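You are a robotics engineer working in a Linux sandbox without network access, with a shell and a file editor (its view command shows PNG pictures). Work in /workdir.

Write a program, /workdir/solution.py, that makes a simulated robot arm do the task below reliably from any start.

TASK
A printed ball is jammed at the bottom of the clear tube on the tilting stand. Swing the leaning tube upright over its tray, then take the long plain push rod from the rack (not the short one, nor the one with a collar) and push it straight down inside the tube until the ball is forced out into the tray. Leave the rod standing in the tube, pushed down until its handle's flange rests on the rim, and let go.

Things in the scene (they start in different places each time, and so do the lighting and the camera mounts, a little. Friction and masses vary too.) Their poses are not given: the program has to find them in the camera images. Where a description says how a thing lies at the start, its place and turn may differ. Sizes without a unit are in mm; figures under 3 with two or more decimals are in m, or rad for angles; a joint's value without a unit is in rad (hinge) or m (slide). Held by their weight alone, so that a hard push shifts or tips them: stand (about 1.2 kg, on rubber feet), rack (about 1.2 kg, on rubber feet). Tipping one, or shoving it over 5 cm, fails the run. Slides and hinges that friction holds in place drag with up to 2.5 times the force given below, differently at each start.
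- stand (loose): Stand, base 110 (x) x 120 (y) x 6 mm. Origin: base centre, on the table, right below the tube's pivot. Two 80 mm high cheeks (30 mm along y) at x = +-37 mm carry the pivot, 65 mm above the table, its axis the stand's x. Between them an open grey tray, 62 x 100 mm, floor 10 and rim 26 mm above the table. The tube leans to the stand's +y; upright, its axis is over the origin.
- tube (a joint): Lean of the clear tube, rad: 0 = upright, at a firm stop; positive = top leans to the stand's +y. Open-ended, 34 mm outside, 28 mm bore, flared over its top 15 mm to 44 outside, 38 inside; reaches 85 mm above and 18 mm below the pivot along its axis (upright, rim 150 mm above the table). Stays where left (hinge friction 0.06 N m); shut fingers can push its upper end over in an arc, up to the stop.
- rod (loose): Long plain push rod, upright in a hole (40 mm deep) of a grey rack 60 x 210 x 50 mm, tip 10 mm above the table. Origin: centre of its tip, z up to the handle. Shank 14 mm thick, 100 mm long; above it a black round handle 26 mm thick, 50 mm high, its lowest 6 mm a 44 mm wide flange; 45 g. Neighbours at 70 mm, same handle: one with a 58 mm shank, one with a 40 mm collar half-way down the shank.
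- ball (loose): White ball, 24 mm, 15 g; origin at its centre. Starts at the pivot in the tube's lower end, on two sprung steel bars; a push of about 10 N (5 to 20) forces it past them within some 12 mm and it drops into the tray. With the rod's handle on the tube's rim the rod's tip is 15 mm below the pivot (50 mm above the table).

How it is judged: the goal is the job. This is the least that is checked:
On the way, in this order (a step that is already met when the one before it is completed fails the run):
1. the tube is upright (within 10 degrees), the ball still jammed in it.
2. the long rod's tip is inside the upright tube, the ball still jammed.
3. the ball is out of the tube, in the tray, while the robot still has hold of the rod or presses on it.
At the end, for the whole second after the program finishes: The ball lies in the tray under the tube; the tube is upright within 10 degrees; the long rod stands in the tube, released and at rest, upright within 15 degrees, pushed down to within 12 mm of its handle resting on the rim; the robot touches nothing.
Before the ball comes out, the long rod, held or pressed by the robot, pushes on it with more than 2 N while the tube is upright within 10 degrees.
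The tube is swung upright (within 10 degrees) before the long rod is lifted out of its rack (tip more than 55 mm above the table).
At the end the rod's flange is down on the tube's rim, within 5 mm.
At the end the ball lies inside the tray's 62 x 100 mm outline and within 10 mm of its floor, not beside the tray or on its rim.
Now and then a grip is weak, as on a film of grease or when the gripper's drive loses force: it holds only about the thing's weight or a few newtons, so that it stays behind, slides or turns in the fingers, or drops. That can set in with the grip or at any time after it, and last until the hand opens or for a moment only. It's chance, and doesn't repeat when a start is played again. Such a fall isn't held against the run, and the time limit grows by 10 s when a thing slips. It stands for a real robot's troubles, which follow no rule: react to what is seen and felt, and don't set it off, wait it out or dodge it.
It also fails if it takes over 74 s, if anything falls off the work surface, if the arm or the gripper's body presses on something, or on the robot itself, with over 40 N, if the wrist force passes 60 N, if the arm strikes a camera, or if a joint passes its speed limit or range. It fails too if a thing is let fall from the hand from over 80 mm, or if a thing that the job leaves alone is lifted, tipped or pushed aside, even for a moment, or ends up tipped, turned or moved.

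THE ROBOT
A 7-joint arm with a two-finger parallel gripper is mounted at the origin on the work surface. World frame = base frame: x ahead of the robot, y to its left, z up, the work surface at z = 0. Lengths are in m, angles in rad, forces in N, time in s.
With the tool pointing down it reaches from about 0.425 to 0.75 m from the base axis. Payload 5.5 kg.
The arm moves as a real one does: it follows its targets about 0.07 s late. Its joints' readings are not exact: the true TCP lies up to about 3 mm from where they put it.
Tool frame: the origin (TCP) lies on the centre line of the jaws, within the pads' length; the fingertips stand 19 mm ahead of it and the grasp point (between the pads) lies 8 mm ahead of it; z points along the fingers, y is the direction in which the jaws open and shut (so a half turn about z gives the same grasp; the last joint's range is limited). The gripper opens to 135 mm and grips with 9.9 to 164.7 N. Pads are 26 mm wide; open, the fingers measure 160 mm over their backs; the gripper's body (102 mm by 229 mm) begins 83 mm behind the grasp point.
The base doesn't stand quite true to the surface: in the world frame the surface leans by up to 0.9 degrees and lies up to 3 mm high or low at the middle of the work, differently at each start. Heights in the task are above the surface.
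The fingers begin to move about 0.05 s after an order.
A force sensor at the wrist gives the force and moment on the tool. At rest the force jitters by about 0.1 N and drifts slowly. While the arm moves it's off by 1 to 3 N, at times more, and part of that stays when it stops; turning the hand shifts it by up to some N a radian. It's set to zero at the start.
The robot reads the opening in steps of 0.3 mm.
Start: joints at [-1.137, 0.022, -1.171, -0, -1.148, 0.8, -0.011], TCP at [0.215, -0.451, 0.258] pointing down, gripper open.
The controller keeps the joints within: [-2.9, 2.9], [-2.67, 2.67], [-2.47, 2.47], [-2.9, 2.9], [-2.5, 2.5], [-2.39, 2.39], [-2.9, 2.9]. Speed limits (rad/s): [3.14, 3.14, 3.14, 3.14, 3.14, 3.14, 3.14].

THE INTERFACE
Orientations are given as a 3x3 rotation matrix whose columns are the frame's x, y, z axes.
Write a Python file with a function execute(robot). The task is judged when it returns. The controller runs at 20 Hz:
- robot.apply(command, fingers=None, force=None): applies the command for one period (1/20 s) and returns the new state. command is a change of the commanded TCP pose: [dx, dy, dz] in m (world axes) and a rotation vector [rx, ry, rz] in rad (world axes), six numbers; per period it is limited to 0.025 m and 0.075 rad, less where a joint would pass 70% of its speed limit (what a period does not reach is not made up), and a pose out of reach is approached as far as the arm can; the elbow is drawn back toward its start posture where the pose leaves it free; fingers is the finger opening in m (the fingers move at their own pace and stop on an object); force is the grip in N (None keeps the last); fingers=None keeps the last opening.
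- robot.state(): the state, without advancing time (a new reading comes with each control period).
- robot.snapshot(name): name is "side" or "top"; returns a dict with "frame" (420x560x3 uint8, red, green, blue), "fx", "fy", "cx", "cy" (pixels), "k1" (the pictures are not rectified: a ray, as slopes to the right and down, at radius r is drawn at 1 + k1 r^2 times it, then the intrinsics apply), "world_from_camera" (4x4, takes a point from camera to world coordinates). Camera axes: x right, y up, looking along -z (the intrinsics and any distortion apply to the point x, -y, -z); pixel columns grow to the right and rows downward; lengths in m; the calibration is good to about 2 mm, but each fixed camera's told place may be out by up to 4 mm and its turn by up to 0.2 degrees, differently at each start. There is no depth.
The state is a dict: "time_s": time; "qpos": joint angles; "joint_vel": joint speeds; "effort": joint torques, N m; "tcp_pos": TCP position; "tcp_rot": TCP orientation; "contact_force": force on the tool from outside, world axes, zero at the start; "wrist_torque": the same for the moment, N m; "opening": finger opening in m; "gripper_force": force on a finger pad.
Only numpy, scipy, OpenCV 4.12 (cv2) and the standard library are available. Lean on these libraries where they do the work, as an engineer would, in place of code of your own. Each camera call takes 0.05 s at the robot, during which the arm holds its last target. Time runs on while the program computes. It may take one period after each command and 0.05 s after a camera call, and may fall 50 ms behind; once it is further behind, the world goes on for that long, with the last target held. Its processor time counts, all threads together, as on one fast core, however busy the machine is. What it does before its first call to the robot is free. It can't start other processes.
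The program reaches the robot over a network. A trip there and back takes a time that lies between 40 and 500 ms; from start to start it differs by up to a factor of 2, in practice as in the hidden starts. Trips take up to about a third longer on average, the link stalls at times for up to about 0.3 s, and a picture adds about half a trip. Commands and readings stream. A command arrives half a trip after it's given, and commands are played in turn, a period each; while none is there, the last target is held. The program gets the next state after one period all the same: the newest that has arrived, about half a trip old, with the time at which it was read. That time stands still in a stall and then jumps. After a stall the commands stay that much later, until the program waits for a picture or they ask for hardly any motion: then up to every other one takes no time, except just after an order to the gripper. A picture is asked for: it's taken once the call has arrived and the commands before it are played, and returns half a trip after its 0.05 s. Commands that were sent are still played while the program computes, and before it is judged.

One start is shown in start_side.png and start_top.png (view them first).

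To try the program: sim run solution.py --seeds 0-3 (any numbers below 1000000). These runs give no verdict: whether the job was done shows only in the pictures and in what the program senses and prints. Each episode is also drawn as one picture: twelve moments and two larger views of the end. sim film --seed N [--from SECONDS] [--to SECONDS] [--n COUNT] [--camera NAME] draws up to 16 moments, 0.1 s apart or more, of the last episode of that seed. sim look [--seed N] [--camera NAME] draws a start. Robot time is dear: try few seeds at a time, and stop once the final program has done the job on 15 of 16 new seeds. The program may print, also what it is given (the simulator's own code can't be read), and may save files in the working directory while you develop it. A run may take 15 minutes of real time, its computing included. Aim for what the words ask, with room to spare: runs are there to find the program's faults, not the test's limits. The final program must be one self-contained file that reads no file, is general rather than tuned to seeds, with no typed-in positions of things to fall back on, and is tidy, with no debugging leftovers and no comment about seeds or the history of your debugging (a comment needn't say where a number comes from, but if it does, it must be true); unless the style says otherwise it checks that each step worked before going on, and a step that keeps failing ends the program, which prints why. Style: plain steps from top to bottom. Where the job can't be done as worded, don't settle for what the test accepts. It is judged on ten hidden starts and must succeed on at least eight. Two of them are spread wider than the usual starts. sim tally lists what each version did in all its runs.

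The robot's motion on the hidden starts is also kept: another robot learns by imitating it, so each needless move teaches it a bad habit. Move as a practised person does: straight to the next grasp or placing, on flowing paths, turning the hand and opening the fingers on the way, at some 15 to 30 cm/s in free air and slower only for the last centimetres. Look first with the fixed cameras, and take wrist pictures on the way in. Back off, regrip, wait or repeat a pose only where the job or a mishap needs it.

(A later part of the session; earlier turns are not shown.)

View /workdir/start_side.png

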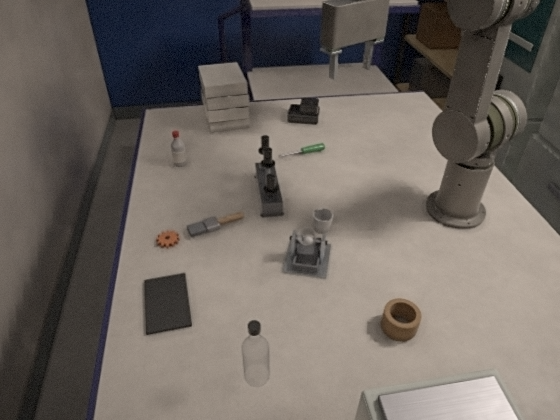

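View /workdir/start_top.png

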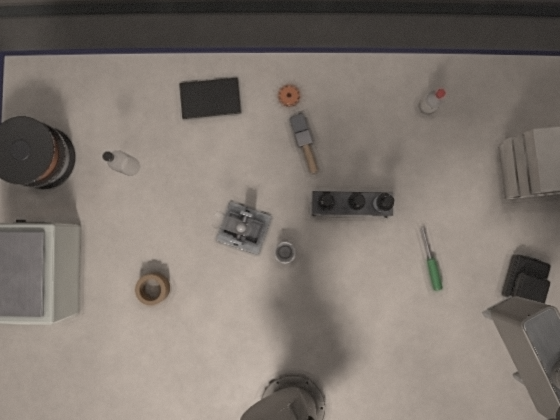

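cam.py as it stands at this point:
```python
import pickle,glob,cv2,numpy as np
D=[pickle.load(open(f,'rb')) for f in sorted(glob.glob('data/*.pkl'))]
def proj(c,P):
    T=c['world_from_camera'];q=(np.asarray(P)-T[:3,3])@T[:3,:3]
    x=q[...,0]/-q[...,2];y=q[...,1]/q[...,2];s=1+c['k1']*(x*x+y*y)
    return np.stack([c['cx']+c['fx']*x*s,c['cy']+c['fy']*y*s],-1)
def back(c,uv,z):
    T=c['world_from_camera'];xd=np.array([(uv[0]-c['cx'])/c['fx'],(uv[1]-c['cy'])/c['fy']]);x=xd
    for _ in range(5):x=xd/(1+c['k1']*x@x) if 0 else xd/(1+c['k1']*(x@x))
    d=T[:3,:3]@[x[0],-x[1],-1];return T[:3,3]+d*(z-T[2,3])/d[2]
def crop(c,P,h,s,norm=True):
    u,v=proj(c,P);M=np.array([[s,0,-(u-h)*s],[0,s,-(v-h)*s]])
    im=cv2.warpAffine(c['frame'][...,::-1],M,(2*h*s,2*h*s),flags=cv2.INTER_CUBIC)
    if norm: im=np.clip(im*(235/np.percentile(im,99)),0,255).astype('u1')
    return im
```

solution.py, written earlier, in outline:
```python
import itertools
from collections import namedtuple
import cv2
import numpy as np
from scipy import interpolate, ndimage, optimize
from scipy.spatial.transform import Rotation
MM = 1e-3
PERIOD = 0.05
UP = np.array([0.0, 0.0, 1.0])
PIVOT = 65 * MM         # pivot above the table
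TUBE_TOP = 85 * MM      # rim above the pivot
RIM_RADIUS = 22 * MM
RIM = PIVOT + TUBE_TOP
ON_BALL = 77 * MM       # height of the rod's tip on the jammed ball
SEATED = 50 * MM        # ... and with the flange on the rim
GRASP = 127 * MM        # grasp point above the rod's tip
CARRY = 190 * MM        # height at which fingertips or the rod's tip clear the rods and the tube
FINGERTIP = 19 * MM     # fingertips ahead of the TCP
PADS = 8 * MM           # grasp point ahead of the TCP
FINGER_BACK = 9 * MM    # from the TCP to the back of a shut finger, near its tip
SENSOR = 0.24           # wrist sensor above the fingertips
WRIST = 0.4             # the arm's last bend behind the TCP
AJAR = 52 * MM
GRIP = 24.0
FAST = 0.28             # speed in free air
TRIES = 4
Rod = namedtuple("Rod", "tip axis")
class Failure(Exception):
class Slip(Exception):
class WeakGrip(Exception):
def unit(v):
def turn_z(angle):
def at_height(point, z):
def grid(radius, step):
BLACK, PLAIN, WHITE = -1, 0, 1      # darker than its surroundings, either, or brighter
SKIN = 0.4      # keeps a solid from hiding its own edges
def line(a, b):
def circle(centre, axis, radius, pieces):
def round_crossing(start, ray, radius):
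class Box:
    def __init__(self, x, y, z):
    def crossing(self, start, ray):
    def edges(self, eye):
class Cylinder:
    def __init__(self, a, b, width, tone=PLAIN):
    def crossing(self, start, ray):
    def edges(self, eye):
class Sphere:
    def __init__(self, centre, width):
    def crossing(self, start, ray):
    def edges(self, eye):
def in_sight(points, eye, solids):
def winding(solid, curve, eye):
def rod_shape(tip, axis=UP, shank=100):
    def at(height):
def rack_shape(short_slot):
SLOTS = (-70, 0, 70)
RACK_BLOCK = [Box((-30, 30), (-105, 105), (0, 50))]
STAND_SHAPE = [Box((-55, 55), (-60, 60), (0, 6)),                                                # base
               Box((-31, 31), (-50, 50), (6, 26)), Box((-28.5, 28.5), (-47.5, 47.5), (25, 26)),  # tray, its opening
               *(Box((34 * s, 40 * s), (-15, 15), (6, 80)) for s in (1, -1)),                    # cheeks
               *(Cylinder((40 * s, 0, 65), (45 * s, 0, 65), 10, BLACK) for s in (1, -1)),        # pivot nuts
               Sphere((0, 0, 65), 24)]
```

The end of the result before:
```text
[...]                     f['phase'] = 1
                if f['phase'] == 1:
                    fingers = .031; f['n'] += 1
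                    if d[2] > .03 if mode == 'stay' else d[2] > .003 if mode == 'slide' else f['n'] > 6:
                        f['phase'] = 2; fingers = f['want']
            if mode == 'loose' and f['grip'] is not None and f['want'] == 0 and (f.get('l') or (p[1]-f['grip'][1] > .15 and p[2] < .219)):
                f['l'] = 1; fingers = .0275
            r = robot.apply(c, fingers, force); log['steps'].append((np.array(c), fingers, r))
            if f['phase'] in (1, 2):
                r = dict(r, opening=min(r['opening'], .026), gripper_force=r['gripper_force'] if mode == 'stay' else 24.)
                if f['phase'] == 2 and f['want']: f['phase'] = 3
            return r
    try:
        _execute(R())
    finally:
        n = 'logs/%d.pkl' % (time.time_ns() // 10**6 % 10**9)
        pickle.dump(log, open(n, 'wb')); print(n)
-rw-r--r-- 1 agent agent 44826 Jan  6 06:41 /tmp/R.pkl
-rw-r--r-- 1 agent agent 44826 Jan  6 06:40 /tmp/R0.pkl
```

```bash
cd /workdir && cat > t20.py <<'E'
from cam import *
from solution import *
R0=pickle.load(open('/tmp/R0.pkl','rb'));R=pickle.load(open('/tmp/R.pkl','rb'))
dy=np.array([((a[0].yaw-b[0].yaw+np.pi/2)%np.pi-np.pi/2) for a,b in zip(R,R0)])
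do=np.array([np.linalg.norm(a[0].origin-b[0].origin)/MM for a,b in zip(R,R0)])
print(dy.round(2));print(do.round(1))
o=[]
for k in np.argsort(-abs(dy))[:3]:
    V=[View(D[k]['top']),View(D[k]['side'])];row=[]
    print(k,dy[k],do[k])
    for st in (R0[k][0],R[k][0]):
      print('  ',align(V,STAND_SHAPE,st,[0],(1,1),.25)[0],st.yaw,st.shifts.ravel().round(1))
      for v,sh in zip(V,st.shifts):
        c=R[k][0].origin+.04*UP;im=crop(v.shot,c,42,5);z=v.project(c)-42
        for p in v.project(st.world(Outline(v,STAND_SHAPE,st).starts))+sh: cv2.circle(im,tuple(((p-z)*5).round().astype(int)),1,(0,0,255),-1)
        row.append(im)
    o.append(np.hstack(row))
cv2.imwrite('/tmp/a.png',np.vstack(o))
E
python3 t20.py
```

View /tmp/a.png

```text
[-0.01  0.01 -0.01  0.01  0.    0.   -0.05  0.01 -0.01 -0.01  0.02  0.
  0.    0.    0.    0.01  0.    0.   -0.01  0.    0.    0.    0.    0.
  0.    0.04  0.    0.   -0.01  0.   -0.01  0.01  0.    0.   -0.01 -0.01
  0.   -0.02  0.   -0.01 -0.01  0.    0.    0.   -0.01 -0.02  0.01  0.01
 -0.01  0.03  0.    0.    0.    0.    0.   -0.01  0.    0.01  0.    0.
  0.    0.    0.   -0.14  0.    0.   -0.01  0.    0.01  0.    0.01  0.  ]
[0.4 1.1 3.2 0.4 0.6 0.5 4.3 1.2 1.  1.6 1.1 0.5 0.2 3.1 3.1 0.8 1.9 0.3
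 0.4 2.6 0.8 1.8 0.8 1.3 1.5 0.9 2.  2.8 0.6 0.1 2.3 0.3 3.1 0.2 0.4 1.6
 2.7 1.1 2.7 0.4 0.9 0.7 4.5 0.4 0.4 1.  1.2 3.6 0.5 0.7 1.6 0.7 0.2 4.1
 0.2 0.8 0.2 1.2 0.2 5.1 0.6 0.6 3.2 3.1 0.1 0.4 3.2 0.4 0.5 0.1 1.8 2.7]
63 -0.1399999999999999 3.0568606830713025
   310.3234560059773 -0.2626990816987242 [-0.2 -0.6  0.5 -0.5]
   306.8396006650761 -0.40269908169872415 [ 0.4 -1.   0.9  0.2]
6 -0.050000000000000044 4.2866833647963505
   267.46761101660877 0.17269908169872414 [ 0. -0.  0.  0.]
   274.2523498622538 0.12269908169872414 [ 0.4  0.5 -0.4  0.7]
25 0.040000000000000036 0.9347394470982316
   281.96779316386943 -0.04269908169872416 [-0.5 -0.7  0.6 -0.8]
   281.51420015869894 -0.002699081698724168 [-0.4 -0.7  0.6 -0.8]
```

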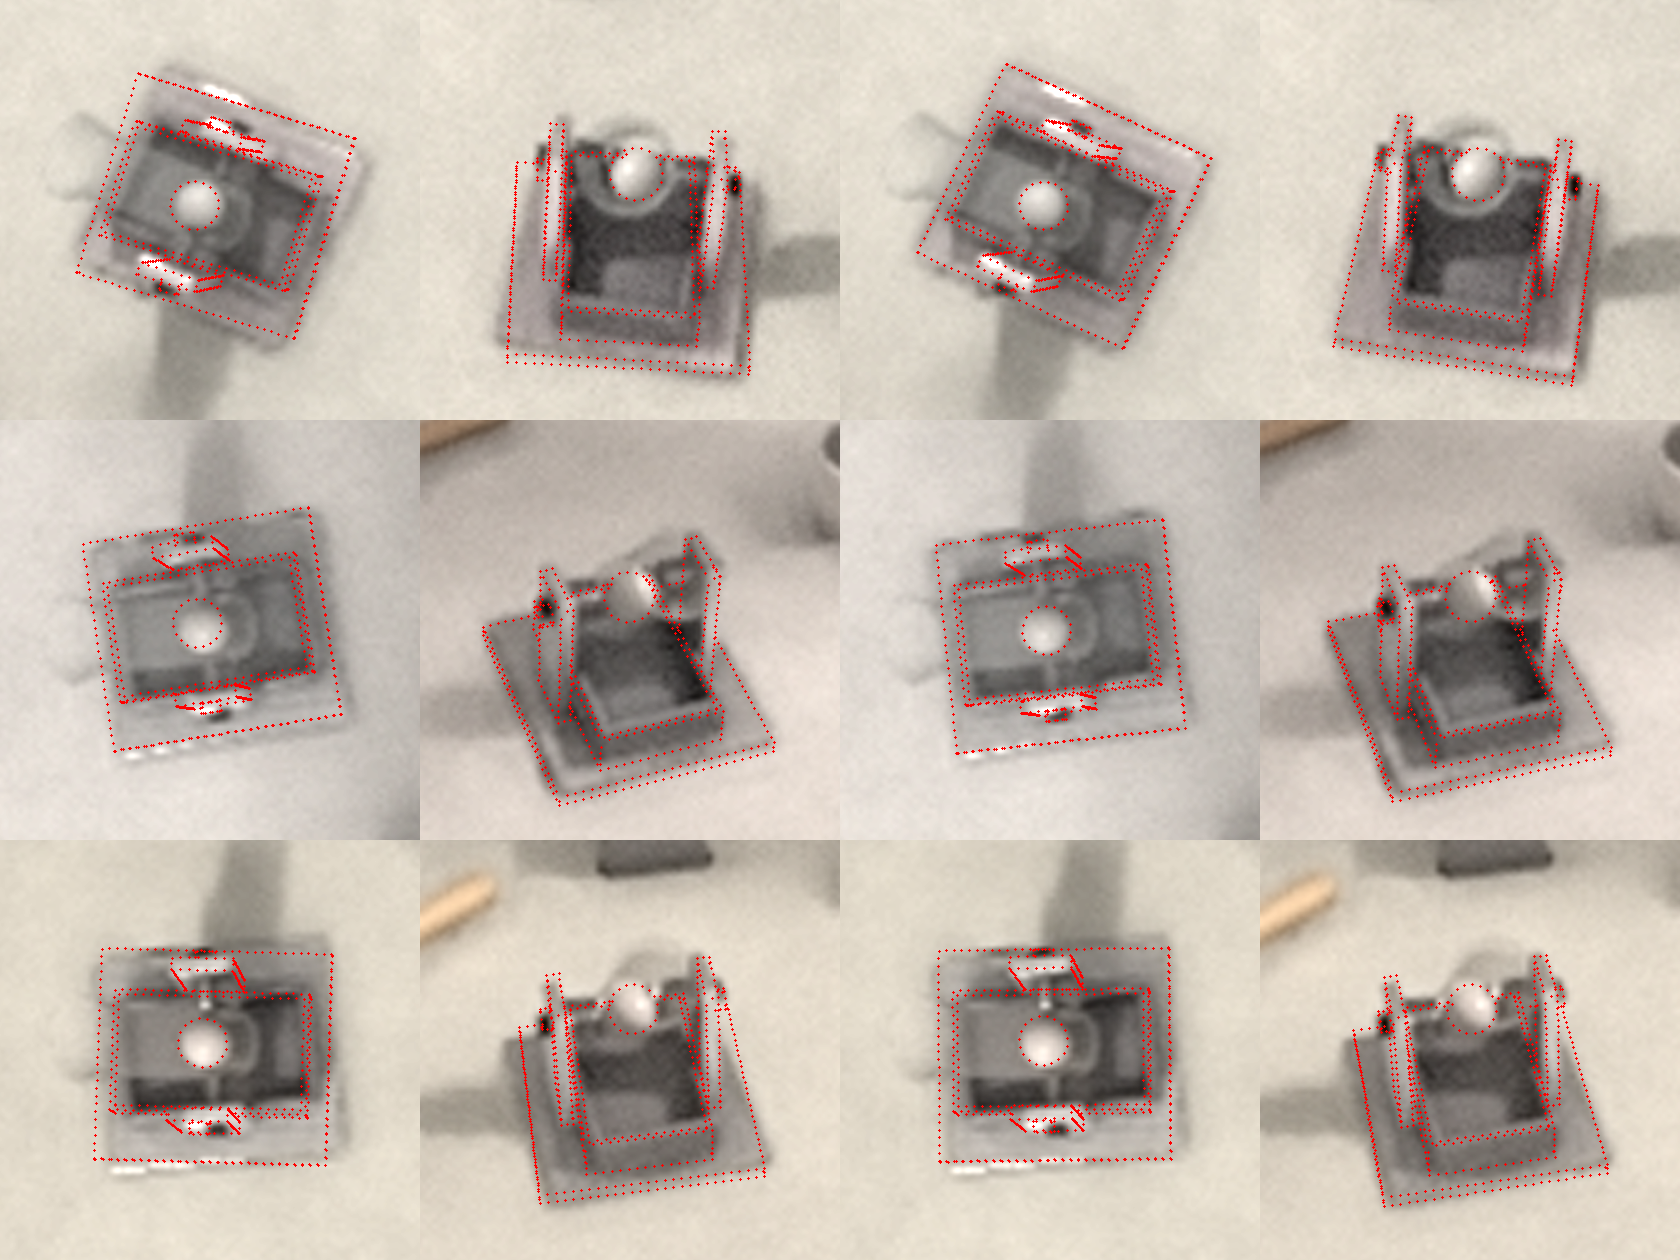

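```bash
cd /workdir && cat > t21.py <<'E'
from cam import *
from solution import *
from multiprocessing import Pool
R=pickle.load(open('/tmp/R.pkl','rb'))
def f(k):
    V=[View(D[k]['top']),View(D[k]['side'])];st=R[k][0]
    res=[]
    for sx in np.arange(51,66,2):
      for sy in np.arange(56,71,2):
        S=[Box((-sx,sx),(-sy,sy),(0,6))]+STAND_SHAPE[1:]
        s,p=align(V,S,st,np.linspace(-.16,.16,17),(1,1),.5);res.append((s,sx,sy,p.yaw-st.yaw))
    base=[r for r in res if r[1]==55 and r[2]==60][0]
    return (k,*max(res),base[0])
for r in Pool(4).map(f,range(72)): print(np.round(r,2))
E
python3 t21.py
```

```text
[  0.   313.09  57.    62.     0.   297.42]
[  1.   314.71  61.    64.     0.   292.31]
[  2.   320.42  57.    66.     0.   287.88]
[ 3.0000e+00  3.2718e+02  5.9000e+01  6.4000e+01 -2.0000e-02  2.9962e+02]
[  4.   313.77  59.    62.     0.   297.77]
[  5.   374.22  59.    64.     0.   340.  ]
[6.0000e+00 3.0205e+02 5.9000e+01 6.2000e+01 4.0000e-02 2.7425e+02]
[  7.   370.23  59.    66.     0.   321.26]
[  8.   347.99  59.    66.     0.   320.76]
[9.0000e+00 2.9142e+02 5.9000e+01 6.8000e+01 2.0000e-02 2.6273e+02]
[ 1.0000e+01  2.5373e+02  6.1000e+01  6.4000e+01 -2.0000e-02  2.3121e+02]
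[ 11.   323.31  57.    62.     0.   308.61]
[ 12.   525.98  55.    58.     0.   523.6 ]
[ 13.   376.86  57.    68.     0.   360.95]
[ 14.   355.84  59.    64.     0.   301.67]
[ 15.   360.46  61.    66.     0.   334.07]
[ 16.   344.03  59.    66.     0.   325.95]
[ 17.   338.16  59.    66.     0.   311.46]
[ 18.   378.26  59.    62.     0.   356.87]
[ 19.   363.19  55.    66.     0.   349.  ]
[2.0000e+01 3.7151e+02 6.1000e+01 6.6000e+01 2.0000e-02 3.5031e+02]
[ 21.   312.84  55.    62.     0.   305.84]
[ 22.   301.74  59.    64.     0.   280.43]
[ 23.   360.91  61.    66.     0.   353.61]
[ 24.   335.73  59.    64.     0.   309.13]
[2.5000e+01 2.9492e+02 6.1000e+01 6.4000e+01 6.0000e-02 2.8151e+02]
[ 26.   343.84  59.    56.     0.   321.32]
[ 27.   274.35  59.    64.     0.   237.94]
[ 28.   376.96  53.    64.     0.   357.08]
[ 29.  417.9  55.   60.    0.  417.9]
[ 30.   374.3   59.    68.     0.   337.13]
[3.1000e+01 3.1233e+02 5.9000e+01 6.4000e+01 2.0000e-02 2.9566e+02]
[ 32.   409.28  61.    66.     0.   405.31]
[ 33.   352.91  55.    66.     0.   343.61]
[ 34.   326.09  57.    66.     0.   320.7 ]
[ 35.   387.37  59.    66.     0.   371.24]
[ 36.   381.88  59.    66.     0.   348.97]
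[ 37.   310.34  57.    56.     0.   303.1 ]
[3.8000e+01 3.2020e+02 6.1000e+01 6.4000e+01 2.0000e-02 2.8303e+02]
[ 39.   311.88  61.    64.     0.   293.79]
[ 40.   344.64  59.    64.     0.   320.8 ]
[ 41.   372.31  59.    64.     0.   330.3 ]
[ 42.   397.11  61.    64.     0.   383.17]
[ 43.   348.2   61.    64.     0.   326.13]
[ 44.   346.66  59.    66.     0.   317.58]
[4.5000e+01 3.2601e+02 6.1000e+01 6.4000e+01 2.0000e-02 2.9740e+02]
[ 46.   302.55  55.    66.     0.   297.42]
[ 47.   341.51  55.    64.     0.   327.4 ]
[ 48.  372.9  55.   60.    0.  372.9]
[ 49.   280.42  59.    64.     0.   258.11]
[ 50.   325.2   59.    64.     0.   319.85]
[ 51.   306.26  61.    64.     0.   269.4 ]
[ 52.   415.13  55.    66.     0.   399.55]
[ 53.   281.78  59.    64.     0.   257.4 ]
[ 5.4000e+01  3.3010e+02  5.9000e+01  6.6000e+01 -2.0000e-02  3.0649e+02]
[ 55.   325.51  59.    64.     0.   298.37]
[ 56.   357.18  55.    66.     0.   356.84]
[ 5.7000e+01  3.3527e+02  5.5000e+01  7.0000e+01 -2.0000e-02  3.2471e+02]
[ 58.   394.73  53.    58.     0.   388.8 ]
[ 5.9000e+01  2.8548e+02  5.9000e+01  5.6000e+01 -2.0000e-02  2.5963e+02]
[ 60.   301.38  61.    66.     0.   289.65]
[ 61.   340.8   61.    66.     0.   315.04]
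[ 62.   302.17  59.    66.     0.   268.58]
[ 63.   350.69  59.    66.     0.   306.81]
[ 64.   396.95  61.    66.     0.   383.01]
[ 65.  397.6  61.   66.    0.  366.7]
[ 66.   363.01  59.    62.     0.   336.62]
[ 67.   405.06  55.    66.     0.   394.  ]
[ 68.   326.36  61.    66.     0.   307.03]
[ 69.   334.93  61.    64.     0.   321.24]
[ 7.0000e+01  2.8248e+02  5.5000e+01  6.4000e+01 -2.0000e-02  2.6689e+02]
[ 71.   337.12  53.    64.     0.   315.09]
```

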